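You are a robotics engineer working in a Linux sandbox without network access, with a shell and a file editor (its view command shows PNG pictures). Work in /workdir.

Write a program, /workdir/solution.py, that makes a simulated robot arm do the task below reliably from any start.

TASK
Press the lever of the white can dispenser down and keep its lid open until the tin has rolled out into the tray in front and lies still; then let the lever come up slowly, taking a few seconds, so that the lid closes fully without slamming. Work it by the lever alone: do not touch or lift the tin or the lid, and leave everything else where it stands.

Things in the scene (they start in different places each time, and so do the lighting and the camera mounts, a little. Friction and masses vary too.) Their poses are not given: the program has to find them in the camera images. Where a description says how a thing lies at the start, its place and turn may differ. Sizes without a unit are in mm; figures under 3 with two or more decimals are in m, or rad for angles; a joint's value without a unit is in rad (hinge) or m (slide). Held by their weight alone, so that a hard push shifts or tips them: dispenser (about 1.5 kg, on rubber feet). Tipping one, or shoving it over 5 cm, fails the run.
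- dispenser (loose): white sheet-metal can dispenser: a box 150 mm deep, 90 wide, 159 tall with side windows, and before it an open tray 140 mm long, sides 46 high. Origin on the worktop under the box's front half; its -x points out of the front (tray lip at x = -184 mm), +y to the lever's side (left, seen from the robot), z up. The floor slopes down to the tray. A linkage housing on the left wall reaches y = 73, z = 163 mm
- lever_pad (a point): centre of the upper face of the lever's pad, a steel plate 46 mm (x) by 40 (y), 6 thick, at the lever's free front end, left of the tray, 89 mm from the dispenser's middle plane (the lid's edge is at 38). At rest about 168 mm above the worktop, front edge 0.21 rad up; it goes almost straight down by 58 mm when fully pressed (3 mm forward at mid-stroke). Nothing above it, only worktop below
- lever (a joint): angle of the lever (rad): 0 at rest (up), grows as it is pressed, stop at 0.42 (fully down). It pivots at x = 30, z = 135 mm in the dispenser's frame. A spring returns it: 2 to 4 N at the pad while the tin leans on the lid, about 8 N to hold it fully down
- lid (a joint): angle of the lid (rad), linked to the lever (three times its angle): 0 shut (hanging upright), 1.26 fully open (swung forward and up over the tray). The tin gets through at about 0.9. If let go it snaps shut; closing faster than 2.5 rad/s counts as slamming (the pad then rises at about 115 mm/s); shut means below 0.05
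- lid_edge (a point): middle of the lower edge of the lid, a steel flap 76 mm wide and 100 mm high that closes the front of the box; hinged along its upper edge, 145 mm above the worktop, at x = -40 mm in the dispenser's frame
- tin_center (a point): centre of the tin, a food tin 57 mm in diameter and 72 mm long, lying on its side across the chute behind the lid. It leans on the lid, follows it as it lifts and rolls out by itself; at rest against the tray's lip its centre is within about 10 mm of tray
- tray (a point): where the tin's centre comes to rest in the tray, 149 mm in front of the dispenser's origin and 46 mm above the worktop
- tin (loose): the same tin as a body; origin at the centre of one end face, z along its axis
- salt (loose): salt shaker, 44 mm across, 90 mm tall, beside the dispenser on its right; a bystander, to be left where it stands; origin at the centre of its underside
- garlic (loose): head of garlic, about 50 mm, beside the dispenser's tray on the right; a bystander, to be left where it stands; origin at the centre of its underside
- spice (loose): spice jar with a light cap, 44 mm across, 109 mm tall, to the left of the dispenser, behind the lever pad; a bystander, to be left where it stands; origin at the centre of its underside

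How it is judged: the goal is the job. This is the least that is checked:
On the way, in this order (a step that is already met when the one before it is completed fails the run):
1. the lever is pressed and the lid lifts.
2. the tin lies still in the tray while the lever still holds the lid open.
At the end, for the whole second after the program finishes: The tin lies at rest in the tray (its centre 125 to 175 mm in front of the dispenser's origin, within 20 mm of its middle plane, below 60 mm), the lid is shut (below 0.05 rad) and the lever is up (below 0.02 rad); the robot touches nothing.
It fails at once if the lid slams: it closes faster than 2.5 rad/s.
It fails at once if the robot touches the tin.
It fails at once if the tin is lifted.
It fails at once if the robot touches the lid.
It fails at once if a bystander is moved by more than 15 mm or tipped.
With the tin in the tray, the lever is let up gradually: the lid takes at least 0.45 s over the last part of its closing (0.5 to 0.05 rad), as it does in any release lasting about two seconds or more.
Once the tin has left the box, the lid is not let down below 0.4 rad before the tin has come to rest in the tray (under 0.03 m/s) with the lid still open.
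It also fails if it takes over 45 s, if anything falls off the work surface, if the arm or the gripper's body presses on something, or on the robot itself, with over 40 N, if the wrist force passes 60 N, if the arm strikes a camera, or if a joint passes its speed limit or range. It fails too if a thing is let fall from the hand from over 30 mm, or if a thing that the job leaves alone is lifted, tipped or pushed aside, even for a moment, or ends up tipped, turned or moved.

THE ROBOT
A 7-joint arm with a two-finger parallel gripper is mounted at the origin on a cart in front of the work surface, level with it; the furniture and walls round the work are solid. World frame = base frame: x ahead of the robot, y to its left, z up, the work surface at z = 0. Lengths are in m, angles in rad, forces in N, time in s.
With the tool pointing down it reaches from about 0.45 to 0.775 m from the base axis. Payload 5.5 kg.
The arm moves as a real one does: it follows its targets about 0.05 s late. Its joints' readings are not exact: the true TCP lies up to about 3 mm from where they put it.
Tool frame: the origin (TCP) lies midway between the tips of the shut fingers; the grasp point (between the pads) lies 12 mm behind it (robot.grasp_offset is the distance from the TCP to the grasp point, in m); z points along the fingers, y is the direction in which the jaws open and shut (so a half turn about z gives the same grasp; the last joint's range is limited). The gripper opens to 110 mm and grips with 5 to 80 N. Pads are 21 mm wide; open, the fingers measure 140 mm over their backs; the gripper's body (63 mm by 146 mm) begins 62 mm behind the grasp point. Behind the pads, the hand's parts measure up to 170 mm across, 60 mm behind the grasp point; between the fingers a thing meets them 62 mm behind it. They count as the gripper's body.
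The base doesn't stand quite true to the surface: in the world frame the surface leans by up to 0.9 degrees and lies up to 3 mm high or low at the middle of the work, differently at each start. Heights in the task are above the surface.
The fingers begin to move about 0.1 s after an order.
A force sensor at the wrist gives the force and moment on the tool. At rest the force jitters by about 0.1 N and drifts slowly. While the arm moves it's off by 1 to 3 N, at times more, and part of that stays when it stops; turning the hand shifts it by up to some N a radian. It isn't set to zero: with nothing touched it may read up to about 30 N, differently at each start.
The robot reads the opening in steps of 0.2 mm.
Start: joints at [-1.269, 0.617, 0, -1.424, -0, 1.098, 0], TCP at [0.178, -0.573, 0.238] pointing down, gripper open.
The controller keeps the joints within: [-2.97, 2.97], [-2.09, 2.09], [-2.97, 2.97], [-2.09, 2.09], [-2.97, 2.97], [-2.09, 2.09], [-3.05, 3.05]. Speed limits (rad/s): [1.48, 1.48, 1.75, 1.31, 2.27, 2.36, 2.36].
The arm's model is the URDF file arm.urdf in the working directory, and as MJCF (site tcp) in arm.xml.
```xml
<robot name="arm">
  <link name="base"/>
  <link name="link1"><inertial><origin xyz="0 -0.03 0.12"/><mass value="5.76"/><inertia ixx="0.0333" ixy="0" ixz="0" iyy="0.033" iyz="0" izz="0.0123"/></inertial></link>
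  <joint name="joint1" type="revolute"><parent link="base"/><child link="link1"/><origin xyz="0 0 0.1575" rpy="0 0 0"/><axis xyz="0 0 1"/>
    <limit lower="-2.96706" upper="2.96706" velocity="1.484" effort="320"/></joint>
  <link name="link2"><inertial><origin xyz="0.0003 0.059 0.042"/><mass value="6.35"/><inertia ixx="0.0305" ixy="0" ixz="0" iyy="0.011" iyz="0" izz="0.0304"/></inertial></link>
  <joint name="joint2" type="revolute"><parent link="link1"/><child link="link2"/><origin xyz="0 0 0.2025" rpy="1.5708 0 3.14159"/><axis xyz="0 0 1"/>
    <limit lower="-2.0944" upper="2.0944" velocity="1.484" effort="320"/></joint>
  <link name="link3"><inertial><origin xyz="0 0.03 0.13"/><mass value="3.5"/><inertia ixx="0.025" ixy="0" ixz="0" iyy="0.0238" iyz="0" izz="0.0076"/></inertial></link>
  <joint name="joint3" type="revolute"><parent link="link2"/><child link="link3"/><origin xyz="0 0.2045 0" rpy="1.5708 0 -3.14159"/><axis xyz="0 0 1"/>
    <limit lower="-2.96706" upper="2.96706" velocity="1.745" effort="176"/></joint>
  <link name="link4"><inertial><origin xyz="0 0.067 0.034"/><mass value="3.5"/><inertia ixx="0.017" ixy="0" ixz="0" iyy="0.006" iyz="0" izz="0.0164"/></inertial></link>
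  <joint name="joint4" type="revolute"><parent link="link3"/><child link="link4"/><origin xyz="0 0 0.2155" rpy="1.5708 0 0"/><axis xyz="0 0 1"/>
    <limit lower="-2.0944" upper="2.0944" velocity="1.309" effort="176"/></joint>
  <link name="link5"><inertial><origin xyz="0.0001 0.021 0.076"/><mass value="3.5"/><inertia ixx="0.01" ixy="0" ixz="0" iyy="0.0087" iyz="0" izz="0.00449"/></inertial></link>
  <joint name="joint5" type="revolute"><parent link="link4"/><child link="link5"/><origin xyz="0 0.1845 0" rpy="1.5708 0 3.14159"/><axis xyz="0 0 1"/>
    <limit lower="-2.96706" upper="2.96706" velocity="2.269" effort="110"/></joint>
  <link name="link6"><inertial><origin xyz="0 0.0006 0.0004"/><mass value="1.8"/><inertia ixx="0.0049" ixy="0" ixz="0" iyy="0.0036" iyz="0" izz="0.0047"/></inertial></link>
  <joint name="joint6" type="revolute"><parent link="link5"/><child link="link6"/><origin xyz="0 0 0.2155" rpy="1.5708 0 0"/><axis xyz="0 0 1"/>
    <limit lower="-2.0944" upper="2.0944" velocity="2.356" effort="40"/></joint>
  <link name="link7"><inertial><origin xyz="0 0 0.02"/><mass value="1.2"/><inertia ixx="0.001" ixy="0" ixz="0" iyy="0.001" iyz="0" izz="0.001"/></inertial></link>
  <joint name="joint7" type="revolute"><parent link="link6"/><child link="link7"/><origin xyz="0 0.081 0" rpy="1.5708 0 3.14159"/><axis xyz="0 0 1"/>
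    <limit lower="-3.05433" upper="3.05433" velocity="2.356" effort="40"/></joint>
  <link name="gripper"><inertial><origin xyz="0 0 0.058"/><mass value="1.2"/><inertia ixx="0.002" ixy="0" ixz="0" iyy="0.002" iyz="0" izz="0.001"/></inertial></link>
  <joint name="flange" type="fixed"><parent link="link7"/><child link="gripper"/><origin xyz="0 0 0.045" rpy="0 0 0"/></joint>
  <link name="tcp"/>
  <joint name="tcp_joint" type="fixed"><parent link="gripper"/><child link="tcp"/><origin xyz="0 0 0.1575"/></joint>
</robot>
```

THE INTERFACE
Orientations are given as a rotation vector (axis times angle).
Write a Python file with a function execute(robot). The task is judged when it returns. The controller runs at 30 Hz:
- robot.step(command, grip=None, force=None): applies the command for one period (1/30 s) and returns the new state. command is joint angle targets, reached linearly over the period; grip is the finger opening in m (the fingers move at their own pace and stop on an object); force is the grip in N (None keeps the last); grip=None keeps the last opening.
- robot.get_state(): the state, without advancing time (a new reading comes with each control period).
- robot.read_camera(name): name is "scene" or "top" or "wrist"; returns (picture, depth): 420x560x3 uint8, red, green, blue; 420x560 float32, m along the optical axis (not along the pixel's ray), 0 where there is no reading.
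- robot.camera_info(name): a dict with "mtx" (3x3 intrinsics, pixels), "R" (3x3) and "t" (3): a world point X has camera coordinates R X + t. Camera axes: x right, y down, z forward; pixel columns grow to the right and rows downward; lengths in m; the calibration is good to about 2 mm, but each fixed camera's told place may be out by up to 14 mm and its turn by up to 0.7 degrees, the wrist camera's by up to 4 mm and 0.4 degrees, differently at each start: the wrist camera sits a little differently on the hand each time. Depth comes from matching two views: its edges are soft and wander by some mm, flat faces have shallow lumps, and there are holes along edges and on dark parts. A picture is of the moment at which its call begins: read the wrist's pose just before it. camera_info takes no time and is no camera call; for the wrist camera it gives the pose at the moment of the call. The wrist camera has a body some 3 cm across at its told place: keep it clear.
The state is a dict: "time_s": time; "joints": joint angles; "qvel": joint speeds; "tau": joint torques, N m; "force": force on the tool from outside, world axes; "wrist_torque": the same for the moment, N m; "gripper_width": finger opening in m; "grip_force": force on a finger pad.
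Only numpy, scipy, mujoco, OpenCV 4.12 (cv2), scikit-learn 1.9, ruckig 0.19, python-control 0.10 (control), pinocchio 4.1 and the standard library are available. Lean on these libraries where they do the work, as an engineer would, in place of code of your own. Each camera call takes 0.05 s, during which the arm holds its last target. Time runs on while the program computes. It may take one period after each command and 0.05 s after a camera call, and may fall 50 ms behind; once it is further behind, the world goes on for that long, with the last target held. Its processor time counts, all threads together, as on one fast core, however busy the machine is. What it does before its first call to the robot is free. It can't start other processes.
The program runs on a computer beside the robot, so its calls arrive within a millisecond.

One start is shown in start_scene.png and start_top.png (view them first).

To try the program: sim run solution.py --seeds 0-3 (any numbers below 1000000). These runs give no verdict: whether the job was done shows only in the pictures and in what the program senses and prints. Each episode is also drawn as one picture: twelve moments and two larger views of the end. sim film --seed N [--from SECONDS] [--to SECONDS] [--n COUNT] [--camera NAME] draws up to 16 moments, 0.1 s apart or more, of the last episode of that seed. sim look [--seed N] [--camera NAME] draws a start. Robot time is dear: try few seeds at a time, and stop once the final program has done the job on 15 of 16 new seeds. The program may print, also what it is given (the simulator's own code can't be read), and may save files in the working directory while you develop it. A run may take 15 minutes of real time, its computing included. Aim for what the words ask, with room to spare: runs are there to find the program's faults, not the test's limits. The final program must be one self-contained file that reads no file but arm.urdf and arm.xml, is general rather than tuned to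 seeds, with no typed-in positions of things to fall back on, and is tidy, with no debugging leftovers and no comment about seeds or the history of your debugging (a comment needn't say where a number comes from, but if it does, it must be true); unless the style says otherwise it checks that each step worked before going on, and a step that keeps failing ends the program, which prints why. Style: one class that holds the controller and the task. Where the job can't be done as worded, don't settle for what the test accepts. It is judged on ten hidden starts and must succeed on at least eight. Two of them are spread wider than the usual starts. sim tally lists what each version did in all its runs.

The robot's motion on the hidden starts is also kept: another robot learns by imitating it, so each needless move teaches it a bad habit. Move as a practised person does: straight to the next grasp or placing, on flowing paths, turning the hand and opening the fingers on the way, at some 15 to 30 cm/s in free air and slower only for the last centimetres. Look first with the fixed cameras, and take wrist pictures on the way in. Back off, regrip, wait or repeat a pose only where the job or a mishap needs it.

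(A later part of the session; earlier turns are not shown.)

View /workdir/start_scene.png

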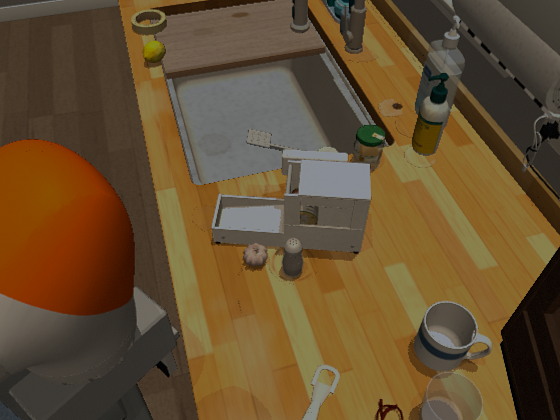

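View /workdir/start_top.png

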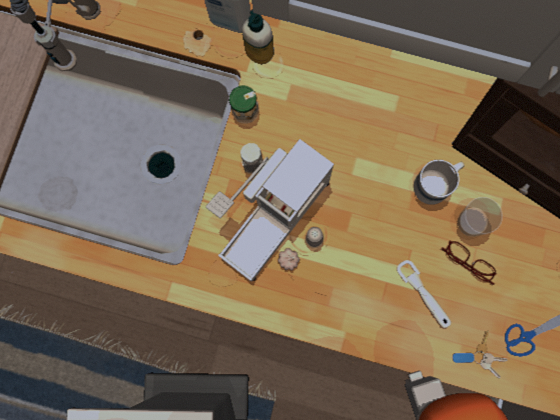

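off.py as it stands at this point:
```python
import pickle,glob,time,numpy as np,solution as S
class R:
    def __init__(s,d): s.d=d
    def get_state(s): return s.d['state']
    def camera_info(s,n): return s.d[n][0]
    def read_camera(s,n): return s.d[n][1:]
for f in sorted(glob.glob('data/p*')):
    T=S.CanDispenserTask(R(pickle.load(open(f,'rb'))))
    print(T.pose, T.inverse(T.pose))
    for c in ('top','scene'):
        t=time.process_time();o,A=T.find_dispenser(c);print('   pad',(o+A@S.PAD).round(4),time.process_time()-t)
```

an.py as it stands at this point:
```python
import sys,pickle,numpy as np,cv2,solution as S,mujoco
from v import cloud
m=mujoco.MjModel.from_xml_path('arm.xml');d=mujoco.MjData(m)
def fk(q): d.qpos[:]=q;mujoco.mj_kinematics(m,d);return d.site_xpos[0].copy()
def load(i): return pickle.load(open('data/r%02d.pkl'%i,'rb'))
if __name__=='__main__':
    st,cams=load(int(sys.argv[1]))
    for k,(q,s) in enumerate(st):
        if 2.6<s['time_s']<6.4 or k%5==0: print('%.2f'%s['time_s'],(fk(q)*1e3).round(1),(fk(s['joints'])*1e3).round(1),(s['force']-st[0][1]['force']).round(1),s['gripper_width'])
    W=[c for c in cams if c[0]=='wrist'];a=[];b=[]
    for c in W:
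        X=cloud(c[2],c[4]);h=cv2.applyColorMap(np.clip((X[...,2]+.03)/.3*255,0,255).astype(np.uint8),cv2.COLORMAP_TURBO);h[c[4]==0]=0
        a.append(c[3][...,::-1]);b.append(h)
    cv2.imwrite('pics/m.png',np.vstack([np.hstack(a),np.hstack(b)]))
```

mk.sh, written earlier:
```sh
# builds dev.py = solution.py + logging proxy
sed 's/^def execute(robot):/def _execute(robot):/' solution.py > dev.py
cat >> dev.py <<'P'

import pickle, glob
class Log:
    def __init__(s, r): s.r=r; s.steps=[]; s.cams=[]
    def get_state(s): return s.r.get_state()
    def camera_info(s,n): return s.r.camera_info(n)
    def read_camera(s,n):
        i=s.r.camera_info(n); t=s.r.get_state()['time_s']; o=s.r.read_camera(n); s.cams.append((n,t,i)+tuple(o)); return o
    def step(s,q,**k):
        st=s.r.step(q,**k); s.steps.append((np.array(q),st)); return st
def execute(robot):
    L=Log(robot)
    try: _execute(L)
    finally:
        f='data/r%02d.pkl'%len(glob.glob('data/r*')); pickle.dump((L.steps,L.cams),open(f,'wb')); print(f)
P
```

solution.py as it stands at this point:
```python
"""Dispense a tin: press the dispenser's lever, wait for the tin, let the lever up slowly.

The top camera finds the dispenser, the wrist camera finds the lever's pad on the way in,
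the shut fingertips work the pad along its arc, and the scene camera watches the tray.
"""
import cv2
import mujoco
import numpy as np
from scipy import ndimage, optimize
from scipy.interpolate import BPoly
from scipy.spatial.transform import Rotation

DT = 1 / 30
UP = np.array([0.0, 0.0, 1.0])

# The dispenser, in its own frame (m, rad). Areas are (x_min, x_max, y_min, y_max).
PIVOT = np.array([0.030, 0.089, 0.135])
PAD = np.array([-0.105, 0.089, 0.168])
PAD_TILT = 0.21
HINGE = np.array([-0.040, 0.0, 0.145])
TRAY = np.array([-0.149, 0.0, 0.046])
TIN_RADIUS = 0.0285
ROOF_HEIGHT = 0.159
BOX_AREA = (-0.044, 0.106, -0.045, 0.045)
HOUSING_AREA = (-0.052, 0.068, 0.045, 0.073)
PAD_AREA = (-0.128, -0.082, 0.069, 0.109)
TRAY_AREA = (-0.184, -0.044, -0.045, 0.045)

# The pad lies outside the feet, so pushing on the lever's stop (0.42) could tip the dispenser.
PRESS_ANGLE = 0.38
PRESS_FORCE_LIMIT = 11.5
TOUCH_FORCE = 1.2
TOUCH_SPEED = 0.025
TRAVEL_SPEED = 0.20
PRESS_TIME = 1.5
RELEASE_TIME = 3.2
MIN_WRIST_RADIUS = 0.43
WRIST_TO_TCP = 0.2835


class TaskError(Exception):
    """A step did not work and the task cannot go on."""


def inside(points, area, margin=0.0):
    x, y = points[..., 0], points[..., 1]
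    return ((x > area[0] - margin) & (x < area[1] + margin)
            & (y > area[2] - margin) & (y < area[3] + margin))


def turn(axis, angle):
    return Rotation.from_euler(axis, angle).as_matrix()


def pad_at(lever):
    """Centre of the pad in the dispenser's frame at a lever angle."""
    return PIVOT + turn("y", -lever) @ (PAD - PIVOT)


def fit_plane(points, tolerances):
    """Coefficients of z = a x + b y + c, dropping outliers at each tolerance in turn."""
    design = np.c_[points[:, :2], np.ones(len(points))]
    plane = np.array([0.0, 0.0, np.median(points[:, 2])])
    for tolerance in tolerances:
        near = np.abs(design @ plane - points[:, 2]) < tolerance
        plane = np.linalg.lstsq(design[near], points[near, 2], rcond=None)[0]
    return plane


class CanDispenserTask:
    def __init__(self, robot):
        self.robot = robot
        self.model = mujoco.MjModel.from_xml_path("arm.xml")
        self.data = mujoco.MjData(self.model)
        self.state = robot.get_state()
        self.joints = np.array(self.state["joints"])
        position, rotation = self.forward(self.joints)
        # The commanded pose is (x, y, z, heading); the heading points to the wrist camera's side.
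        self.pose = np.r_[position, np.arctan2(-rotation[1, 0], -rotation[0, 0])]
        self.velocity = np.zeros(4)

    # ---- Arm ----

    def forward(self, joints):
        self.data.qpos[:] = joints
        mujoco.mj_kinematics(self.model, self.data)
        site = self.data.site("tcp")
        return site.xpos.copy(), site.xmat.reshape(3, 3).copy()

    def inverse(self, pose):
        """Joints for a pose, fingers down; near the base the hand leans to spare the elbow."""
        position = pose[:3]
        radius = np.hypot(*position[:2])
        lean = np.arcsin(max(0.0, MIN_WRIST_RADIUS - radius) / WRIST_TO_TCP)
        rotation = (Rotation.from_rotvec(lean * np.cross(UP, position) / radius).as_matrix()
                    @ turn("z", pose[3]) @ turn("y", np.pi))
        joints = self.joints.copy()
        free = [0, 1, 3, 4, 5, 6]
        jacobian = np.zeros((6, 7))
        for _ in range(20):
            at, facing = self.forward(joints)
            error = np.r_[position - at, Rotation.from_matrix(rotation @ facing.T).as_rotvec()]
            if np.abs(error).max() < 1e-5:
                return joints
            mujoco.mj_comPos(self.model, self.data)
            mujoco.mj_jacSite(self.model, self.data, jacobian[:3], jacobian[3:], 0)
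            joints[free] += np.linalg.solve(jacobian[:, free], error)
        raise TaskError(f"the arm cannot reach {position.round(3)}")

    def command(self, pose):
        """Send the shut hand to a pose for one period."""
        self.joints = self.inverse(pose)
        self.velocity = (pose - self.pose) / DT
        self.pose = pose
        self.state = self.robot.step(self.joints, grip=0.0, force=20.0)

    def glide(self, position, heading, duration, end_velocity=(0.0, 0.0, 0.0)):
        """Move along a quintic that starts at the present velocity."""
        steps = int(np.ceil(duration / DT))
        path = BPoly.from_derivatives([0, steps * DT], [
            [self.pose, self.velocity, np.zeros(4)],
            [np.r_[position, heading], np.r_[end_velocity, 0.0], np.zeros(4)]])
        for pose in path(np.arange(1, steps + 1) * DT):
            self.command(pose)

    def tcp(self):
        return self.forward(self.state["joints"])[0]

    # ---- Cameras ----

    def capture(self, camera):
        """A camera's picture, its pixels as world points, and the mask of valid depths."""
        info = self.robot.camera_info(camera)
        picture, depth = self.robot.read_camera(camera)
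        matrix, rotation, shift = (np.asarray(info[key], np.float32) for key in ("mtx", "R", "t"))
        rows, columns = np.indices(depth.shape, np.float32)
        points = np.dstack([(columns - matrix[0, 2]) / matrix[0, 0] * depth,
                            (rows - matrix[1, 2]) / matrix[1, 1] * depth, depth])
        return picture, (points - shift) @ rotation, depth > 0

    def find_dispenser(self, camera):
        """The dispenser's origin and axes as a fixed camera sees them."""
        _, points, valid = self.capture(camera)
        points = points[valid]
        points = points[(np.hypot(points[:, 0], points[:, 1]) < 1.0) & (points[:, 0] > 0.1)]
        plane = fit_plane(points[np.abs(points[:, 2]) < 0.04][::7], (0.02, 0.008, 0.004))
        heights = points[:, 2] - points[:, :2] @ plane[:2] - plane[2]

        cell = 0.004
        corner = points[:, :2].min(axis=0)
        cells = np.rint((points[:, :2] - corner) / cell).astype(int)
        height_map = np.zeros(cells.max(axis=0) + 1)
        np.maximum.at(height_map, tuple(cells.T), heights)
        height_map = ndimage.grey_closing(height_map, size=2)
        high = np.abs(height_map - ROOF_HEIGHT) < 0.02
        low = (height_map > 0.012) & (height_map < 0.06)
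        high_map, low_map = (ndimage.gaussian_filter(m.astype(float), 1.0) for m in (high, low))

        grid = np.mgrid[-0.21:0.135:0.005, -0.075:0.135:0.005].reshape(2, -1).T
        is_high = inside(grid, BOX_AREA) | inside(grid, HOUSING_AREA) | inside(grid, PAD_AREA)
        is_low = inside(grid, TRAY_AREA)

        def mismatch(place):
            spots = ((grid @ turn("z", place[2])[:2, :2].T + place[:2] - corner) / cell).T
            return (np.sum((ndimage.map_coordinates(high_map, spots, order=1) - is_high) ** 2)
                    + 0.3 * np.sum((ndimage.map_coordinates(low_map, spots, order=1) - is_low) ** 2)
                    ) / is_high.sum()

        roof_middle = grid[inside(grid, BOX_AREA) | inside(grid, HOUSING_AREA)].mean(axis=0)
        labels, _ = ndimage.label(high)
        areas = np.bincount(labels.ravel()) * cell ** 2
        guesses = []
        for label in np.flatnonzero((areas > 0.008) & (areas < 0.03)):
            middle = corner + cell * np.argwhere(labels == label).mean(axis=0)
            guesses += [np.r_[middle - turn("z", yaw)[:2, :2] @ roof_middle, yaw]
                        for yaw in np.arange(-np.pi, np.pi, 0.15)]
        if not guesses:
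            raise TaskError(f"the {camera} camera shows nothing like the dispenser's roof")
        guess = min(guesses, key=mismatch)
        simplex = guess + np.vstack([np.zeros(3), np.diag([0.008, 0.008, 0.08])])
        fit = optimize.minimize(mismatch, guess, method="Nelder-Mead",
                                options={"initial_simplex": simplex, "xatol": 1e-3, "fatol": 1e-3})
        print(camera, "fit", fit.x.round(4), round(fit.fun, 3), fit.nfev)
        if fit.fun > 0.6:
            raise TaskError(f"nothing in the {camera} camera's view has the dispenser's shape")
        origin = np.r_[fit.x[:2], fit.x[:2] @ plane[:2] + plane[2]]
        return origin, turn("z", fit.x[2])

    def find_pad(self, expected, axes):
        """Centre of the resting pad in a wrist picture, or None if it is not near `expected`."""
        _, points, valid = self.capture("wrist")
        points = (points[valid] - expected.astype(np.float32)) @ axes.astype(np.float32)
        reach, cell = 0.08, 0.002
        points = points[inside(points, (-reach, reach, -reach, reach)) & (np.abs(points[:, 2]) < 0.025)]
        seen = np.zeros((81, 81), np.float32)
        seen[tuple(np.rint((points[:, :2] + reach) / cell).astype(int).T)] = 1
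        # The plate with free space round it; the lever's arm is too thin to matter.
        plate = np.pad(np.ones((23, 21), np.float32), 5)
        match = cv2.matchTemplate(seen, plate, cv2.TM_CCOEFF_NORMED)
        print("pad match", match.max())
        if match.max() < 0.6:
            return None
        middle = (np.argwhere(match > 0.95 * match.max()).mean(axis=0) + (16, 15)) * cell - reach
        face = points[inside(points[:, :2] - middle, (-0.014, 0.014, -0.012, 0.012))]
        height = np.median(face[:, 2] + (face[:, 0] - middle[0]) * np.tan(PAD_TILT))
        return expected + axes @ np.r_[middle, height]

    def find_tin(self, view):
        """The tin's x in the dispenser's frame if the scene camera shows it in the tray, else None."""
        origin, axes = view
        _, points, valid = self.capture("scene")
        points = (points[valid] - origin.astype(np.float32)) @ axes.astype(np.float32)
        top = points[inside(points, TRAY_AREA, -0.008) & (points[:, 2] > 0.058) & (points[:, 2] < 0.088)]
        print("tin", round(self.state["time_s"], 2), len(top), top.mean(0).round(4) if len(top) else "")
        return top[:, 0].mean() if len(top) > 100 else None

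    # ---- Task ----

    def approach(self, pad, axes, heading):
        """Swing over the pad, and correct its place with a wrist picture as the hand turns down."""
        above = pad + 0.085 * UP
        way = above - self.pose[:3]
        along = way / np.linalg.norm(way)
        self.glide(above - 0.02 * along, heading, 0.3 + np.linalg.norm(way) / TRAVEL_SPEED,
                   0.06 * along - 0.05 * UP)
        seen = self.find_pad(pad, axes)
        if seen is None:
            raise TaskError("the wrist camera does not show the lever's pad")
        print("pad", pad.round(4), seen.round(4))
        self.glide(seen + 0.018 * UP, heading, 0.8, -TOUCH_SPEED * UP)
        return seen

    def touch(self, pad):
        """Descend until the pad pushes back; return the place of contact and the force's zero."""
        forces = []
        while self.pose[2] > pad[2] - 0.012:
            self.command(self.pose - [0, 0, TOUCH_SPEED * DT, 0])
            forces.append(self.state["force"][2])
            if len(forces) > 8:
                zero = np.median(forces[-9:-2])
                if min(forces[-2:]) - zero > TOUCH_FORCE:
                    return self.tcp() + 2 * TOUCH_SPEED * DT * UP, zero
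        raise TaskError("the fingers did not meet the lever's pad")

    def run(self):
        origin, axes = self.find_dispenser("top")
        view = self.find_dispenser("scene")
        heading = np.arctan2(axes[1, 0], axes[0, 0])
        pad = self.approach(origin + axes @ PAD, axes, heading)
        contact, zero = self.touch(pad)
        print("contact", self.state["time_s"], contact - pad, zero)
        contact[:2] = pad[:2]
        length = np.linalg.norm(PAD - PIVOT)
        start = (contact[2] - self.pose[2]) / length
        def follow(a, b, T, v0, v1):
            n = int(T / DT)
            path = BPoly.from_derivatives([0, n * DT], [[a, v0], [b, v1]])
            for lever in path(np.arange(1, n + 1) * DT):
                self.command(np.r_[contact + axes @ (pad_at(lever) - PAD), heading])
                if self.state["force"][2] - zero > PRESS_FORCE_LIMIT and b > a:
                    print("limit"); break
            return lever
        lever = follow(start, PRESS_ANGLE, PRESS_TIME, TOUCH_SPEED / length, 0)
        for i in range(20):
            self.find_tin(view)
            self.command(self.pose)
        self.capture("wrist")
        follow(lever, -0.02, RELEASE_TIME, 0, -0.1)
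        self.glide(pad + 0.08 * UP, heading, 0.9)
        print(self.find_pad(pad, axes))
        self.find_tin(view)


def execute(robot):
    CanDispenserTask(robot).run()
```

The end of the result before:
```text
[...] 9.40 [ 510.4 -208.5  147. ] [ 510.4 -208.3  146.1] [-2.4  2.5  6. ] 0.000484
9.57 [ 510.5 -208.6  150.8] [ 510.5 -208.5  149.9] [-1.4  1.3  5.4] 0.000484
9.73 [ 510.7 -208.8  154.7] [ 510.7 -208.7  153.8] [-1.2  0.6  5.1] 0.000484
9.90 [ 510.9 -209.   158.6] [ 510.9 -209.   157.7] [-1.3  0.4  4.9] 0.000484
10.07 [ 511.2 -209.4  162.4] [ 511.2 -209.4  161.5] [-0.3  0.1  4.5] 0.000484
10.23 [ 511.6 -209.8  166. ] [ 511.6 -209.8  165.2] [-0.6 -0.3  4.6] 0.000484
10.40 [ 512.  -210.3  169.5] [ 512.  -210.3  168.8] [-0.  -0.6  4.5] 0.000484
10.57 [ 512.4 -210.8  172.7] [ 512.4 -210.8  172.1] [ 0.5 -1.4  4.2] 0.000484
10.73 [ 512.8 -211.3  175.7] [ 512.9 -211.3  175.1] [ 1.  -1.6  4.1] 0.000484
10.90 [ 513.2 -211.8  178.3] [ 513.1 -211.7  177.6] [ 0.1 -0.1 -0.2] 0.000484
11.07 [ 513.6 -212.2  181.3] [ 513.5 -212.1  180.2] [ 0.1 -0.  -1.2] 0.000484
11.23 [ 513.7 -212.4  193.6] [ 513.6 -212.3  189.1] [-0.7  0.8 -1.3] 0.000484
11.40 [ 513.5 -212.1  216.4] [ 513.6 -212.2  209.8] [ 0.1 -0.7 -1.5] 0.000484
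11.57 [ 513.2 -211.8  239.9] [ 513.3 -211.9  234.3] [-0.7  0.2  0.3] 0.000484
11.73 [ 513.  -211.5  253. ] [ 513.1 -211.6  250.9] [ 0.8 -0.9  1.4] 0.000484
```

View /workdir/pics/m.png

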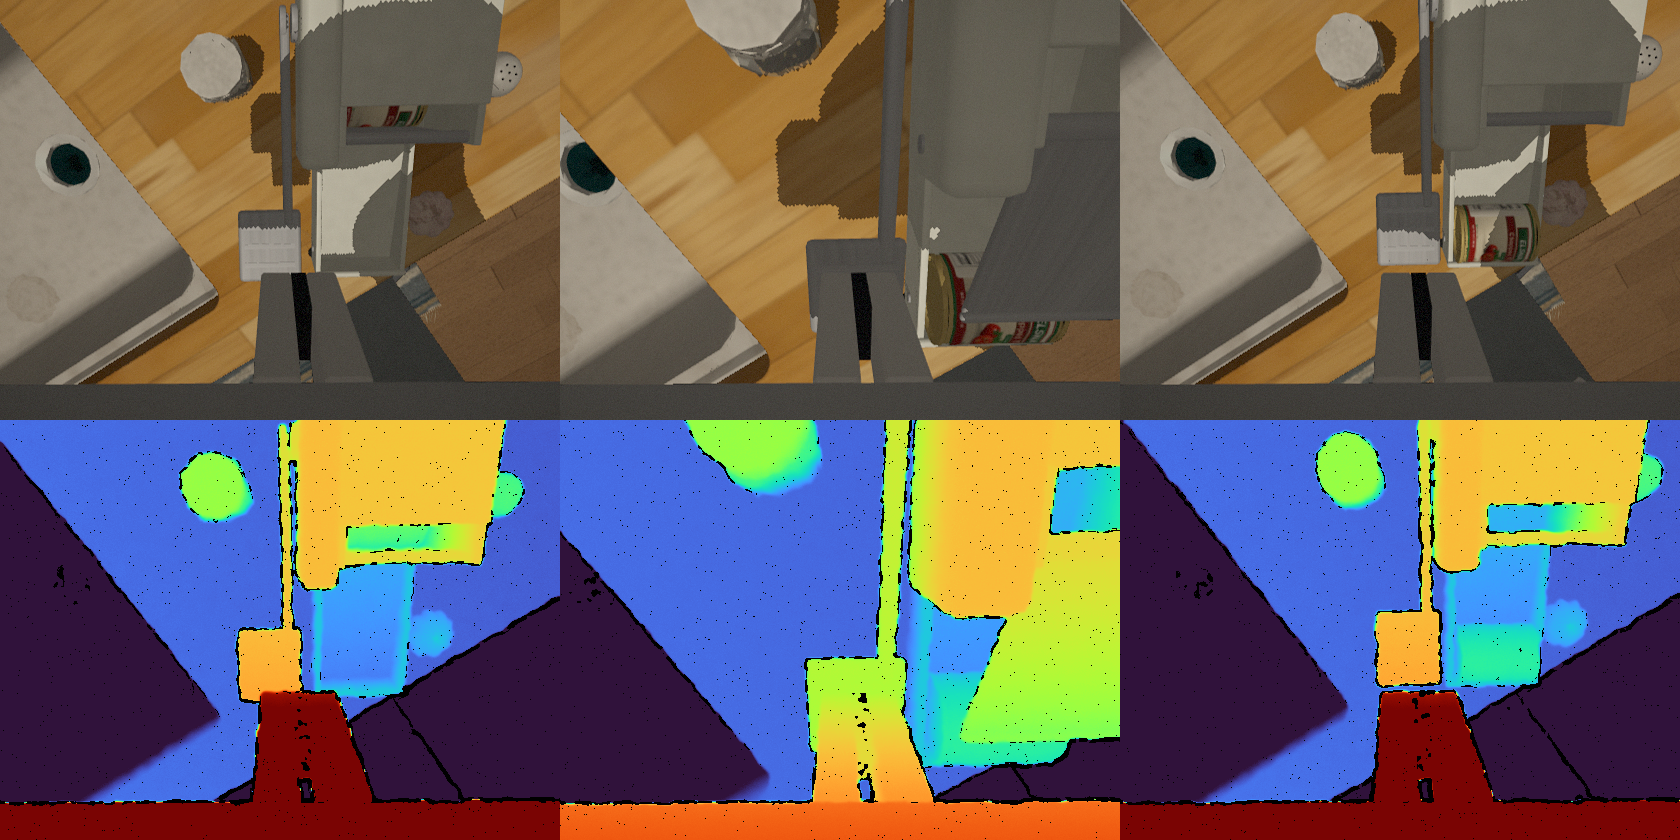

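```bash
cd /workdir; python - <<'E'
s=open('solution.py').read()
head=s[:s.index('    def find_pad')]
head=head.replace('''        print(camera, "fit", fit.x.round(4), round(fit.fun, 3), fit.nfev)
''','')
a=head.index('# The pad lies outside'); b=head.index('class TaskError')
head=head[:a]+'''# The pad lies outside the feet, so pushing on the lever's stop (0.42) could tip the dispenser.
PRESS_ANGLE = 0.38
PRESS_FORCE_LIMIT = 10.5
LID_OPEN = 1.0
TOUCH_FORCE = 1.3
SIDEWAYS_GIVE = 0.0004  # m/s per N

TRAVEL_SPEED = 0.20  # mean; the peak is about 0.3 m/s
TOUCH_SPEED = 0.025
PRESS_TIME = 1.5
RELEASE_TIME = 3.2
STILL_TIME = 0.5
TIN_TIMEOUT = 8.0
ATTEMPTS = 3

MIN_WRIST_RADIUS = 0.43
WRIST_TO_TCP = 0.2835


'''+head[b:]
head=head.replace('TIN_RADIUS = 0.0285\n','').replace('PAD_TILT = 0.21\n','PAD_TILT = 0.21\nLEVER_LENGTH = np.linalg.norm(PAD - PIVOT)\nLID_PER_LEVER = 3.0\n')
head=head.replace('''        self.velocity = np.zeros(4)
''','''        self.velocity = np.zeros(4)
        self.axes = None  # the dispenser's axes in the world
        self.heading = None  # the hand's heading in line with the dispenser
        self.scene_view = None  # the dispenser's origin and axes as the scene camera sees them
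        self.pad = None  # centre of the resting pad
        self.contact = None  # the TCP when it just touches the resting pad
        self.force_zero = None
        self.lever = 0.0
''')
head=head.replace('''            if np.abs(error).max() < 1e-5:
''','''            if np.abs(error).max() < 1e-5 and np.all(np.abs(joints) < limits):
''').replace('''        jacobian = np.zeros((6, 7))
''','''        limits = self.model.jnt_range[:, 1] - 0.01
        jacobian = np.zeros((6, 7))
''')
head=head.replace("def glide(self, position, heading, duration,","def glide(self, position, duration,").replace("np.r_[position, heading]","np.r_[position, self.heading]")
a=head.index('    def capture'); b=head.index('    def find_dispenser')
head=head[:a]+'''    def capture(self, camera, origin=np.zeros(3), axes=np.eye(3)):
        """A camera's depth readings as points in the frame with the given origin and axes."""
        info = self.robot.camera_info(camera)
        _, depth = self.robot.read_camera(camera)
        matrix, rotation, shift = (np.asarray(info[key]) for key in ("mtx", "R", "t"))
        rows, columns = np.nonzero(depth > 0)
        depth = depth[rows, columns]
        points = np.column_stack([(columns - matrix[0, 2]) / matrix[0, 0] * depth,
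                                  (rows - matrix[1, 2]) / matrix[1, 1] * depth, depth])
        return (points - (shift + rotation @ origin)) @ (rotation @ axes)

'''+head[b:]
head=head.replace('''        _, points, valid = self.capture(camera)
        points = points[valid]
''','''        points = self.capture(camera)
''').replace('''as a fixed camera sees them."""''','''from its outline in a fixed camera's height map."""''')
tail='''    def find_pad(self):
        """Centre of the resting pad in a wrist picture, or None if it is not near its last place."""
        points = self.capture("wrist", self.pad, self.axes)
        reach, cell = 0.08, 0.002
        points = points[np.all(np.abs(points) < (reach, reach, 0.035), axis=1)]
        seen = np.zeros((2 * round(reach / cell) + 1,) * 2, np.float32)
        seen[tuple(np.rint((points[:, :2] + reach) / cell).astype(int).T)] = 1
        # The plate with free space round it; the lever's arm is too thin to matter.
        plate = np.pad(np.ones((23, 21), np.float32), 5)
        match = cv2.matchTemplate(seen, plate, cv2.TM_CCOEFF_NORMED)
        if match.max() < 0.6:
            return None
        best = np.argwhere(match > 0.95 * match.max()).mean(axis=0)
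        middle = (best + np.array(plate.shape) // 2) * cell - reach
        face = points[np.all(np.abs(points[:, :2] - middle) < 0.013, axis=1)]
        height = np.median(face[:, 2] + (face[:, 0] - middle[0]) * np.tan(PAD_TILT))
        return self.pad + self.axes @ np.r_[middle, height]

    def lid_angle(self):
        """The angle of the lifted lid in a wrist picture; 0 if no lid stands out over the tray."""
        hinge = self.pad + self.axes @ (HINGE - PAD)
        x, y, z = self.capture("wrist", hinge, self.axes).T
        on_lid = (np.abs(y) < 0.028) & (x < -0.02) & (np.abs(np.hypot(x, z) - 0.065) < 0.02)
        return np.median(np.arctan2(-x[on_lid], -z[on_lid])) if on_lid.sum() > 200 else 0.0

    def find_tin(self):
        """The tin's x in the dispenser's frame if it is at the tray's lip, else None."""
        points = self.capture("scene", *self.scene_view)
        # Above the tray's sides and below the open lid there is only the top of the tin.
        top = points[inside(points, TRAY_AREA, -0.008) & (np.abs(points[:, 2] - 0.073) < 0.015)]
        if len(top) < 200 or abs(top[:, 0].mean() - TRAY[0]) > 0.018:
            return None
        return top[:, 0].mean()

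    # ---- Task ----

    def locate(self):
        """Find the dispenser with both fixed cameras; their mean place is the better one."""
        origin, self.axes = self.find_dispenser("top")
        self.scene_view = scene_origin, scene_axes = self.find_dispenser("scene")
        pads = np.array([origin + self.axes @ PAD, scene_origin + scene_axes @ PAD])
        if np.linalg.norm(pads[0] - pads[1]) > 0.08:
            raise TaskError("the fixed cameras disagree on where the dispenser is")
        self.pad = pads.mean(axis=0)
        self.heading = np.arctan2(self.axes[1, 0], self.axes[0, 0])

    def reach_pad(self):
        """Swing over the pad, correct its place with a wrist picture on the way down, touch it."""
        along = (self.pad - self.pose[:3]) * (1, 1, 0)
        along /= np.linalg.norm(along)
        # From a little in front of the pad the fingers hide none of it.
        viewpoint = self.pad + 0.10 * UP - 0.015 * self.axes[:, 0]
        self.glide(viewpoint - 0.03 * along,
                   0.2 + np.linalg.norm(viewpoint - self.pose[:3]) / TRAVEL_SPEED,
                   0.07 * along - 0.06 * UP)
        for _ in range(ATTEMPTS):
            pad = self.find_pad()
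            if pad is None:
                reason = "the wrist camera does not show the lever's pad"
            else:
                self.pad = pad
                self.glide(pad + 0.018 * UP, 0.85, -TOUCH_SPEED * UP)
                if self.touch():
                    return
                reason = "the fingers do not meet the lever's pad"
            self.glide(viewpoint, 1.0)
        raise TaskError(reason)

    def touch(self):
        """Descend until the pad pushes back, and note where. False if it never does."""
        heights, forces = [], []
        while self.pose[2] > self.pad[2] - 0.012:
            self.command(self.pose - np.r_[TOUCH_SPEED * DT * UP, 0.0])
            heights.append(self.tcp()[2])
            forces.append(np.array(self.state["force"]))
            if len(forces) < 8 or heights[-3] > self.pad[2] + 0.009:
                continue
            zero = np.median(forces[:-3], axis=0)
            if min(force[2] for force in forces[-3:]) - zero[2] > TOUCH_FORCE:
                self.force_zero = zero
                height = heights[-3] + TOUCH_SPEED * DT
                self.lever = (height - self.pose[2]) / LEVER_LENGTH
                self.contact = self.pose[:3] - self.axes @ (pad_at(self.lever) - PAD)
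                return True
        return False

    def move_lever(self, target, duration, end_speed=0.0):
        """Follow the pad's arc, giving way sideways. False if too hard a push stopped the press."""
        pressing = target > self.lever
        steps = int(np.ceil(duration / DT))
        path = BPoly.from_derivatives([0, steps * DT], [
            [self.lever, -self.velocity[2] / LEVER_LENGTH], [target, -end_speed / LEVER_LENGTH]])
        for self.lever in path(np.arange(1, steps + 1) * DT):
            self.command(np.r_[self.contact + self.axes @ (pad_at(self.lever) - PAD), self.heading])
            force = self.state["force"] - self.force_zero
            self.contact[:2] += SIDEWAYS_GIVE * DT * force[:2]
            if pressing and force[2] > PRESS_FORCE_LIMIT:
                self.velocity[:] = 0.0
                return False
        return True

    def press(self):
        """Press the lever to just short of its stop, and check that the lid is open."""
        target, duration = PRESS_ANGLE, PRESS_TIME
        for _ in range(ATTEMPTS):
            free = self.move_lever(target, duration)
            if not free:
                self.move_lever(self.lever - 0.025, 0.3)
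            lid = self.lid_angle()
            if lid >= LID_OPEN:
                return
            if not free or lid < 0.5:
                break
            target, duration = self.lever + PRESS_ANGLE - lid / LID_PER_LEVER, 0.6
        raise TaskError(f"pressing the lever opens the lid to only {lid:.2f} rad")

    def wait_for_tin(self):
        """Hold the lever down until the tin has kept its place in the tray for a while."""
        deadline = self.state["time_s"] + TIN_TIMEOUT
        places, since = [], None
        while self.state["time_s"] < deadline:
            place = self.find_tin()
            self.command(self.pose)
            if place is None or (places and abs(place - np.mean(places)) > 0.004):
                places = []
                continue
            if not places:
                since = self.state["time_s"]
            places.append(place)
            if self.state["time_s"] - since >= STILL_TIME:
                return
        raise TaskError("the tin does not come to rest in the tray")

    def release(self):
        """Let the lever up slowly to beyond its rest, then lift the hand clear."""
        self.move_lever(-0.03, RELEASE_TIME, end_speed=0.015)
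        self.glide(self.pose[:3] + 0.08 * UP, 0.9)

    def check_result(self):
        """The lid is linked to the lever, so it is shut when the pad is back at its height."""
        for _ in range(ATTEMPTS):
            pad = self.find_pad()
            if pad is None or abs(pad[2] - self.pad[2]) > 0.003:
                reason = "the lever is not back up, so the lid may not be shut"
            elif self.find_tin() is None:
                reason = "the tin is no longer in the tray"
            else:
                return
        raise TaskError(reason)

    def run(self):
        try:
            self.locate()
            self.reach_pad()
            try:
                self.press()
                self.wait_for_tin()
            finally:
                self.release()
            self.check_result()
        except TaskError as error:
            print(f"Stopped: {error}.")
        else:
            print("Done: the tin lies in the tray and the lid is shut.")


def execute(robot):
    CanDispenserTask(robot).run()
'''
open('solution.py','w').write(head+tail)
E
cat >> mk.sh <<'E'
cat >> dev.py <<'P'

def _wrap(name):
    f=getattr(CanDispenserTask,name)
    def g(self,*a,**k):
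        before=self.pad
        r=f(self,*a,**k)
        if name=='find_pad': print(name, None if r is None else (r.round(3),((r-before)*1e3).round(1)), round(self.heading,2))
        elif name=='touch': print(name,r,None if not r else round((self.contact[2]-self.pad[2])*1e3,1))
        elif name=='lid_angle': print(name,round(r,3),'F',(self.state['force']-self.force_zero).round(1))
        elif name=='find_tin': print(round(self.state['time_s'],2),None if r is None else round(r*1e3),end='; ')
        return r
    setattr(CanDispenserTask,name,g)
for n in ('find_pad','touch','lid_angle','find_tin'): _wrap(n)
P
E
sh mk.sh; OMP_NUM_THREADS=1 python off.py; sim run dev.py --seeds 1-3
```

```text
[ 0.17836307 -0.57289686  0.23750542 -1.26896693] [-1.26897879e+00  6.18259627e-01  1.19440404e-05 -1.42279242e+00
 -9.97142106e-06  1.10053795e+00  2.03181232e-06]
   pad [ 0.5793 -0.1536  0.1798] 0.116980572
   pad [ 0.5594 -0.1471  0.1689] 0.09139436000000001
[ 0.17835    -0.57289811  0.23750106 -1.26899147] [-1.26899413e+00  6.18258615e-01  2.73709566e-06 -1.42280635e+00
 -4.00345373e-06  1.10052503e+00  1.03104721e-06]
   pad [ 0.4528 -0.2138  0.16  ] 0.11586210900000005
   pad [ 0.4667 -0.2274  0.1666] 0.09604509000000006
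[ 0.17835727 -0.57291587  0.23751415 -1.26901612] [-1.26900468e+00  6.18285311e-01  2.29456343e-05 -1.42272467e+00
 -1.71609530e-05  1.10058002e+00  3.75750192e-05]
   pad [ 0.5263 -0.212   0.1701] 0.10464254999999989
   pad [ 0.5132 -0.2107  0.1785] 0.10294507899999994
seed 1: ran (11.85 s)
  peaks (forces smoothed over 0.04 s; joint_speed as a share of its limit): {'wrist_N': 7.85, 'joint_speed': 0.37}
  printed:
    find_pad (array([ 0.458, -0.228,  0.171]), array([-1.4, -6.8,  8.3])) -0.21
    touch True 2.3
    lid_angle 1.117 F [-2.1  0.5  7.2]
    5.72 -150; 5.85 -150; 5.93 -151; 6.02 -150; 6.1 -149; 6.18 -148; 6.27 -149; find_pad (array([ 0.457, -0.229,  0.172]), array([-0.8, -0.5,  0. ])) -0.21
    10.45 -151; Done: the tin lies in the tray and the lid is shut.
    data/r02.pkl
seed 2: ran (12.45 s)
  peaks (forces smoothed over 0.04 s; joint_speed as a share of its limit): {'wrist_N': 7.43, 'joint_speed': 0.39}
  printed:
    find_pad (array([ 0.561, -0.154,  0.17 ]), array([-8.1, -4. , -3.9])) -0.81
    touch True 4.0
    lid_angle 1.076 F [-0.5  1.   6.6]
    6.32 -144; 6.45 -142; 6.53 -144; 6.62 -143; 6.7 -144; 6.78 -145; 6.87 -146; find_pad (array([ 0.56 , -0.155,  0.17 ]), array([-0.4, -0.3,  0. ])) -0.81
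    11.05 -143; Done: the tin lies in the tray and the lid is shut.
    data/r03.pkl
seed 3: ran (12.35 s)
  peaks (forces smoothed over 0.04 s; joint_speed as a share of its limit): {'wrist_N': 7.71, 'joint_speed': 0.38}
  printed:
    find_pad (array([ 0.543, -0.189,  0.17 ]), array([-1.8,  3.1,  4.4])) -0.45
    touch True -0.1
    lid_angle 1.129 F [-0.4  0.6  7.4]
    6.22 -149; 6.35 -149; 6.43 -149; 6.52 -150; 6.6 -148; 6.68 -148; 6.77 -151; find_pad (array([ 0.542, -0.19 ,  0.17 ]), array([-1.3, -0.5, -0.2])) -0.45
    10.95 -151; Done: the tin lies in the tray and the lid is shut.
    data/r01.pkl
seed 1 drawn, picture: /workdir/pics/film_7_1.png
seed 2 drawn, picture: /workdir/pics/film_7_2.png
seed 3 drawn, picture: /workdir/pics/film_7_3.png
3 run
```

```bash
cd /workdir; python an.py 3 | awk 'NR>25' | head -110 | awk 'NR%2==0'; sim film --seed 2 --from 4.3 --to 10.5 --n 16 --camera wrist
```

View /workdir/pics/m.png

```text
3.00 [ 528.1 -172.3  286. ] [ 525.5 -175.1  288.4] [ 0.5 -0.5  0.6] 0.000484
3.07 [ 531.7 -168.4  282.3] [ 529.4 -170.9  284.8] [-0.3  0.   0.2] 0.000484
3.13 [ 535.  -164.7  278.4] [ 532.9 -167.1  280.9] [ 0.5 -0.3  0.7] 0.000484
3.20 [ 538.2 -161.3  274.4] [ 536.2 -163.5  277. ] [-0.5 -0.8  0.5] 0.000484
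3.32 [ 541.4 -157.9  270.2] [ 539.5 -160.   272.8] [-0.4 -2.5  1.9] 0.000484
3.38 [ 544.5 -155.   265.1] [ 542.5 -157.   268.6] [-0.3 -0.2  1.3] 0.000484
3.45 [ 547.5 -152.8  258.6] [ 545.6 -154.2  263. ] [-0.2  0.9  1.2] 0.000484
3.52 [ 550.2 -151.3  250.6] [ 548.5 -152.2  256. ] [1.1 1.2 1.8] 0.000484
3.58 [ 552.8 -150.6  241.5] [ 551.2 -151.   247.6] [0.7 0.2 1.4] 0.000484
3.65 [ 555.  -150.6  231.7] [ 553.6 -150.5  238.2] [ 0.4 -1.1  0.4] 0.000484
3.72 [ 556.8 -151.   221.8] [ 555.7 -150.7  228.3] [ 0.2 -1.   0.8] 0.000484
3.78 [ 558.3 -151.8  212.5] [ 557.4 -151.3  218.5] [-1.   0.8  0.4] 0.000484
3.85 [ 559.4 -152.6  204.4] [ 558.7 -152.   209.5] [-0.4 -0.2  1. ] 0.000484
3.92 [ 560.1 -153.4  197.9] [ 559.6 -152.9  202. ] [ 0.3  0.3 -0.1] 0.000484
3.98 [ 560.6 -153.9  193.3] [ 560.2 -153.5  196.1] [ 1.   0.5 -1.3] 0.000484
4.05 [ 560.7 -154.1  190.3] [ 560.5 -154.   192. ] [ 1.4 -1.1 -1.4] 0.000484
4.12 [ 560.8 -154.2  188.4] [ 560.7 -154.2  189.5] [-0.2 -0.8  0.1] 0.000484
4.18 [ 560.8 -154.2  186.8] [ 560.7 -154.2  187.8] [-1.  -0.2  0.5] 0.000484
4.25 [ 560.8 -154.2  185.1] [ 560.8 -154.2  186.2] [ 0.3 -0.1  0.4] 0.000484
4.32 [ 560.8 -154.2  183.4] [ 560.8 -154.2  184.5] [ 0.3 -0.2  0.4] 0.000484
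4.38 [ 560.8 -154.2  181.8] [ 560.8 -154.2  182.9] [-0.2 -0.4  0.3] 0.000484
4.45 [ 560.8 -154.2  180.1] [ 560.8 -154.2  181.2] [0.2 0.3 0.3] 0.000484
4.52 [ 560.8 -154.2  178.4] [ 560.8 -154.2  179.5] [-0.5 -0.1  0.9] 0.000484
4.58 [ 560.8 -154.2  176.8] [ 560.8 -154.2  177.9] [-0.  -0.2  0.4] 0.000484
4.65 [ 560.8 -154.2  175.1] [ 560.8 -154.2  176.2] [ 0.2 -0.7  0.6] 0.000484
4.72 [ 560.8 -154.2  173.4] [ 560.8 -154.2  174.5] [ 0.5 -0.7  0.8] 0.000484
4.78 [ 560.8 -154.2  171.8] [ 560.7 -154.1  173. ] [-1.8  2.6  5.6] 0.000484
4.85 [ 560.6 -154.   170.1] [ 560.7 -154.   171.3] [-1.7  2.3  5.1] 0.000484
4.92 [ 560.3 -153.7  168.2] [ 560.5 -153.7  169.6] [-2.   2.   5.3] 0.000484
4.98 [ 560.  -153.4  166.1] [ 560.2 -153.4  167.6] [-1.8  1.8  4.4] 0.000484
5.05 [ 559.7 -153.   163.7] [ 559.9 -153.1  165.4] [-1.9  1.9  5.1] 0.000484
5.12 [ 559.4 -152.7  161.2] [ 559.6 -152.8  163. ] [-1.2  1.   4.9] 0.000484
5.18 [ 559.1 -152.4  158.5] [ 559.3 -152.5  160.4] [-1.1  1.1  5. ] 0.000484
5.25 [ 558.9 -152.1  155.7] [ 559.1 -152.2  157.7] [-0.7  1.9  5.7] 0.000484
5.32 [ 558.6 -151.9  152.9] [ 558.8 -151.9  154.9] [-0.9  1.9  4.9] 0.000484
5.38 [ 558.5 -151.7  149.9] [ 558.6 -151.7  152. ] [-1.4  2.2  5.1] 0.000484
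5.45 [ 558.3 -151.5  147. ] [ 558.5 -151.5  149.1] [-1.4  1.4  5.6] 0.000484
5.52 [ 558.2 -151.4  144.1] [ 558.4 -151.3  146.1] [-2.   1.5  6. ] 0.000484
5.58 [ 558.2 -151.3  141.2] [ 558.3 -151.2  143.2] [-2.1  2.8  6.3] 0.000484
5.65 [ 558.2 -151.3  138.4] [ 558.2 -151.2  140.4] [-1.5  2.3  6.3] 0.000484
5.72 [ 558.2 -151.3  135.7] [ 558.2 -151.1  137.6] [-0.9  1.6  7. ] 0.000484
5.78 [ 558.2 -151.3  133.2] [ 558.3 -151.1  135. ] [-1.5  2.1  7.2] 0.000484
5.85 [ 558.3 -151.4  130.8] [ 558.3 -151.2  132.5] [-1.7  1.5  7.1] 0.000484
5.92 [ 558.4 -151.5  128.7] [ 558.4 -151.3  130.2] [-1.8  1.2  7.3] 0.000484
5.98 [ 558.5 -151.6  126.8] [ 558.5 -151.4  128.2] [-1.2  1.6  7. ] 0.000484
6.05 [ 558.6 -151.6  125.2] [ 558.6 -151.5  126.4] [-1.7  1.8  7.7] 0.000484
6.12 [ 558.6 -151.7  123.9] [ 558.7 -151.5  124.9] [-1.3  1.9  7. ] 0.000484
6.18 [ 558.7 -151.7  122.9] [ 558.8 -151.6  123.7] [-1.1  2.   7.1] 0.000484
6.25 [ 558.7 -151.7  122.3] [ 558.8 -151.6  122.8] [-0.7  0.9  7.1] 0.000484
6.32 [ 558.7 -151.7  122.1] [ 558.9 -151.7  122.4] [-0.5  0.8  7.1] 0.000484
6.87 [ 558.7 -151.7  122.1] [ 558.9 -151.7  122.3] [-0.7  0.8  7.3] 0.000484
7.25 [ 558.6 -151.5  123.1] [ 558.8 -151.5  123. ] [-0.8  0.5  7.3] 0.000484
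7.58 [ 558.3 -151.2  126.3] [ 558.5 -151.3  126. ] [ 0.2 -0.4  7.4] 0.000484
7.92 [ 558.  -150.9  131.4] [ 558.3 -151.   130.9] [ 0.3 -1.2  6.8] 0.000484
8.25 [ 557.8 -150.8  137.9] [ 558.1 -150.9  137.2] [ 0.7 -1.   6.4] 0.000484
picture: /workdir/pics/part_0_2.png
```

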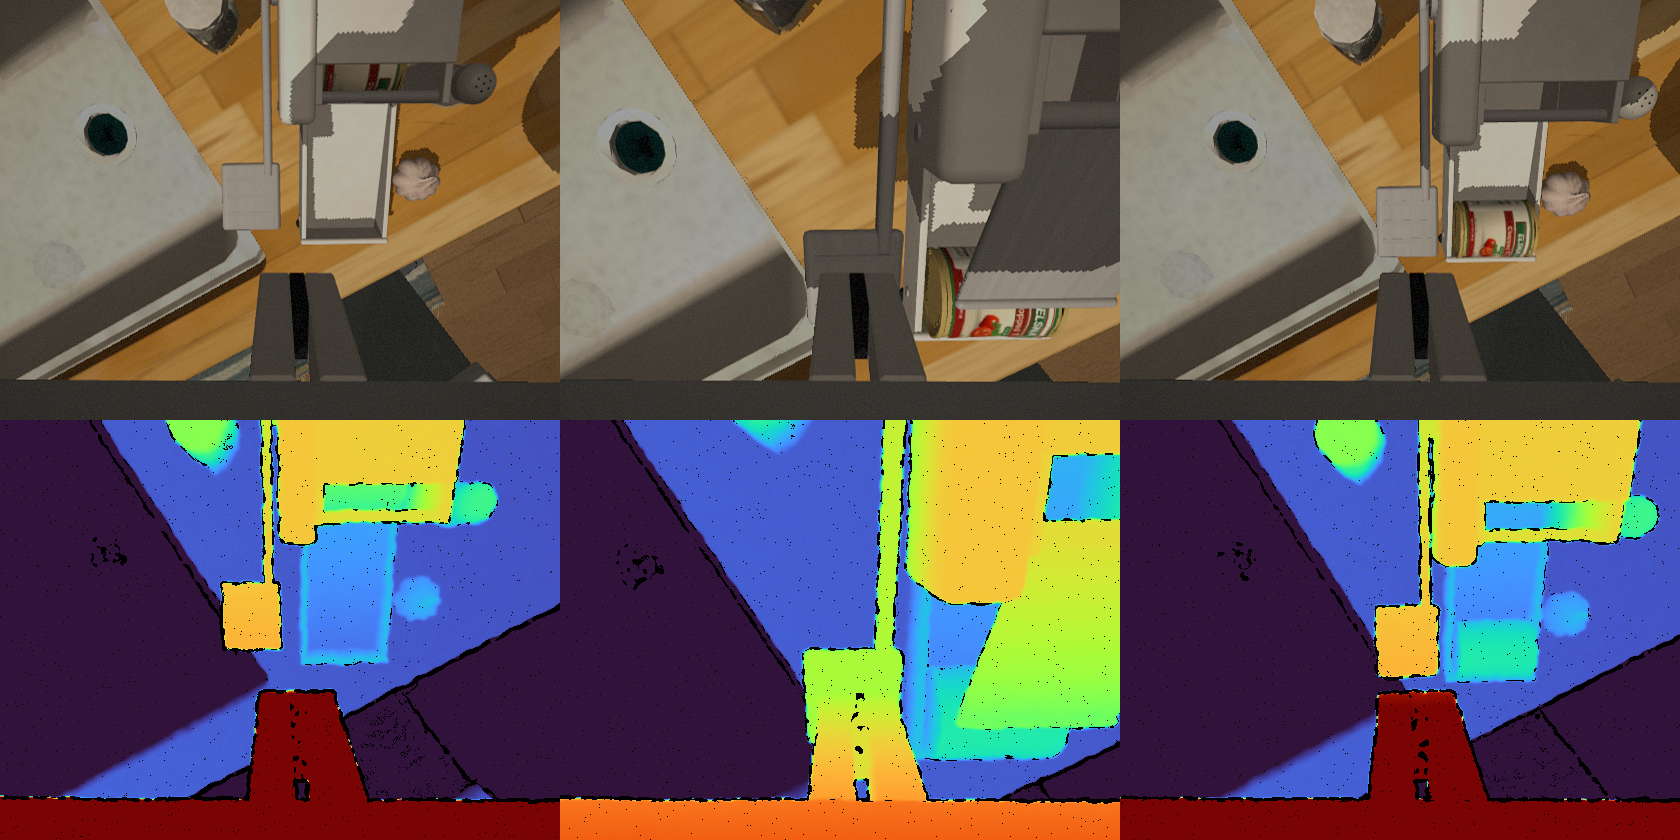

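```bash
cd /workdir; sed -i 's/^PRESS_ANGLE = 0.38/PRESS_ANGLE = 0.39/; s/^LID_OPEN = 1.0/LID_OPEN = 1.03/' solution.py; sh mk.sh
cat > ik.py <<'E'
import pickle,glob,numpy as np,solution as S
st=pickle.load(open(sorted(glob.glob('data/p*'))[0],'rb'))['state']
class R:
    def __init__(s): s.q=[st['joints']]
    def get_state(s): return st
    def step(s,q,**k): s.q.append(q.copy()); return dict(st,joints=q,force=np.zeros(3))
lim=np.array([1.48,1.48,1.75,1.31,2.27,2.36,2.36]);w=0
for x in (.36,.42,.5,.6,.68):
  for y in (-.33,-.2,0):
    for h in (-1.4,-.5,.4):
        r=R();T=S.CanDispenserTask(r);T.pad=np.array([x,y,.168]);T.heading=h;T.axes=S.turn('z',h)
        T.find_pad=lambda:T.pad; T.touch=lambda:True
        try:
            T.reach_pad();T.contact=T.pose[:3].copy();T.force_zero=np.zeros(3);T.move_lever(.5,1.5);T.release()
            w=max(w,(np.abs(np.diff(r.q,axis=0))*30/lim).max())
        except S.TaskError as e: print(x,y,h,e)
print(w)
E
python ik.py
cp dev.py fault.py; cat >> fault.py <<'E'
_fp=CanDispenserTask.find_pad; _n=[0]
def fp(self):
    _n[0]+=1; r=_fp(self)
    return None if _n[0]==1 else r
CanDispenserTask.find_pad=fp
_ml=CanDispenserTask.move_lever; _m=[0]
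def ml(self,t,*a,**k):
    _m[0]+=1
    return _ml(self,0.24 if _m[0]==1 else t,*a,**k)
CanDispenserTask.move_lever=ml
_la=CanDispenserTask.lid_angle
def la(self):
    print('tin?',self.find_tin()); return _la(self)
CanDispenserTask.lid_angle=la
E
sim run fault.py --seeds 4
```

View /workdir/pics/part_0_2.png

```text
0.6154183811369468
seed 4: ran (14.32 s)
  peaks (forces smoothed over 0.04 s; joint_speed as a share of its limit): {'wrist_N': 8.36, 'joint_speed': 0.37}
  printed:
    find_pad (array([ 0.632, -0.198,  0.171]), array([ 6.4, -5. ,  4. ])) -0.84
    find_pad (array([ 0.631, -0.198,  0.171]), array([ 5.6, -5.2,  3.9])) -0.84
    touch True 4.0
    7.43 None; tin? None
    lid_angle 0.629 F [-0.9  0.5  5.7]
    8.13 -146; tin? -0.14560498288880003
    lid_angle 1.235 F [-1.7  0.8  6.3]
    8.13 -145; 8.32 -146; 8.4 -144; 8.48 -146; 8.57 -146; 8.65 -147; 8.73 -147; find_pad (array([ 0.631, -0.196,  0.171]), array([0.1, 1.4, 0.2])) -0.84
    12.92 -144; Done: the tin lies in the tray and the lid is shut.
    data/r04.pkl
seed 4 drawn, picture: /workdir/pics/film_8_4.png
1 run
```

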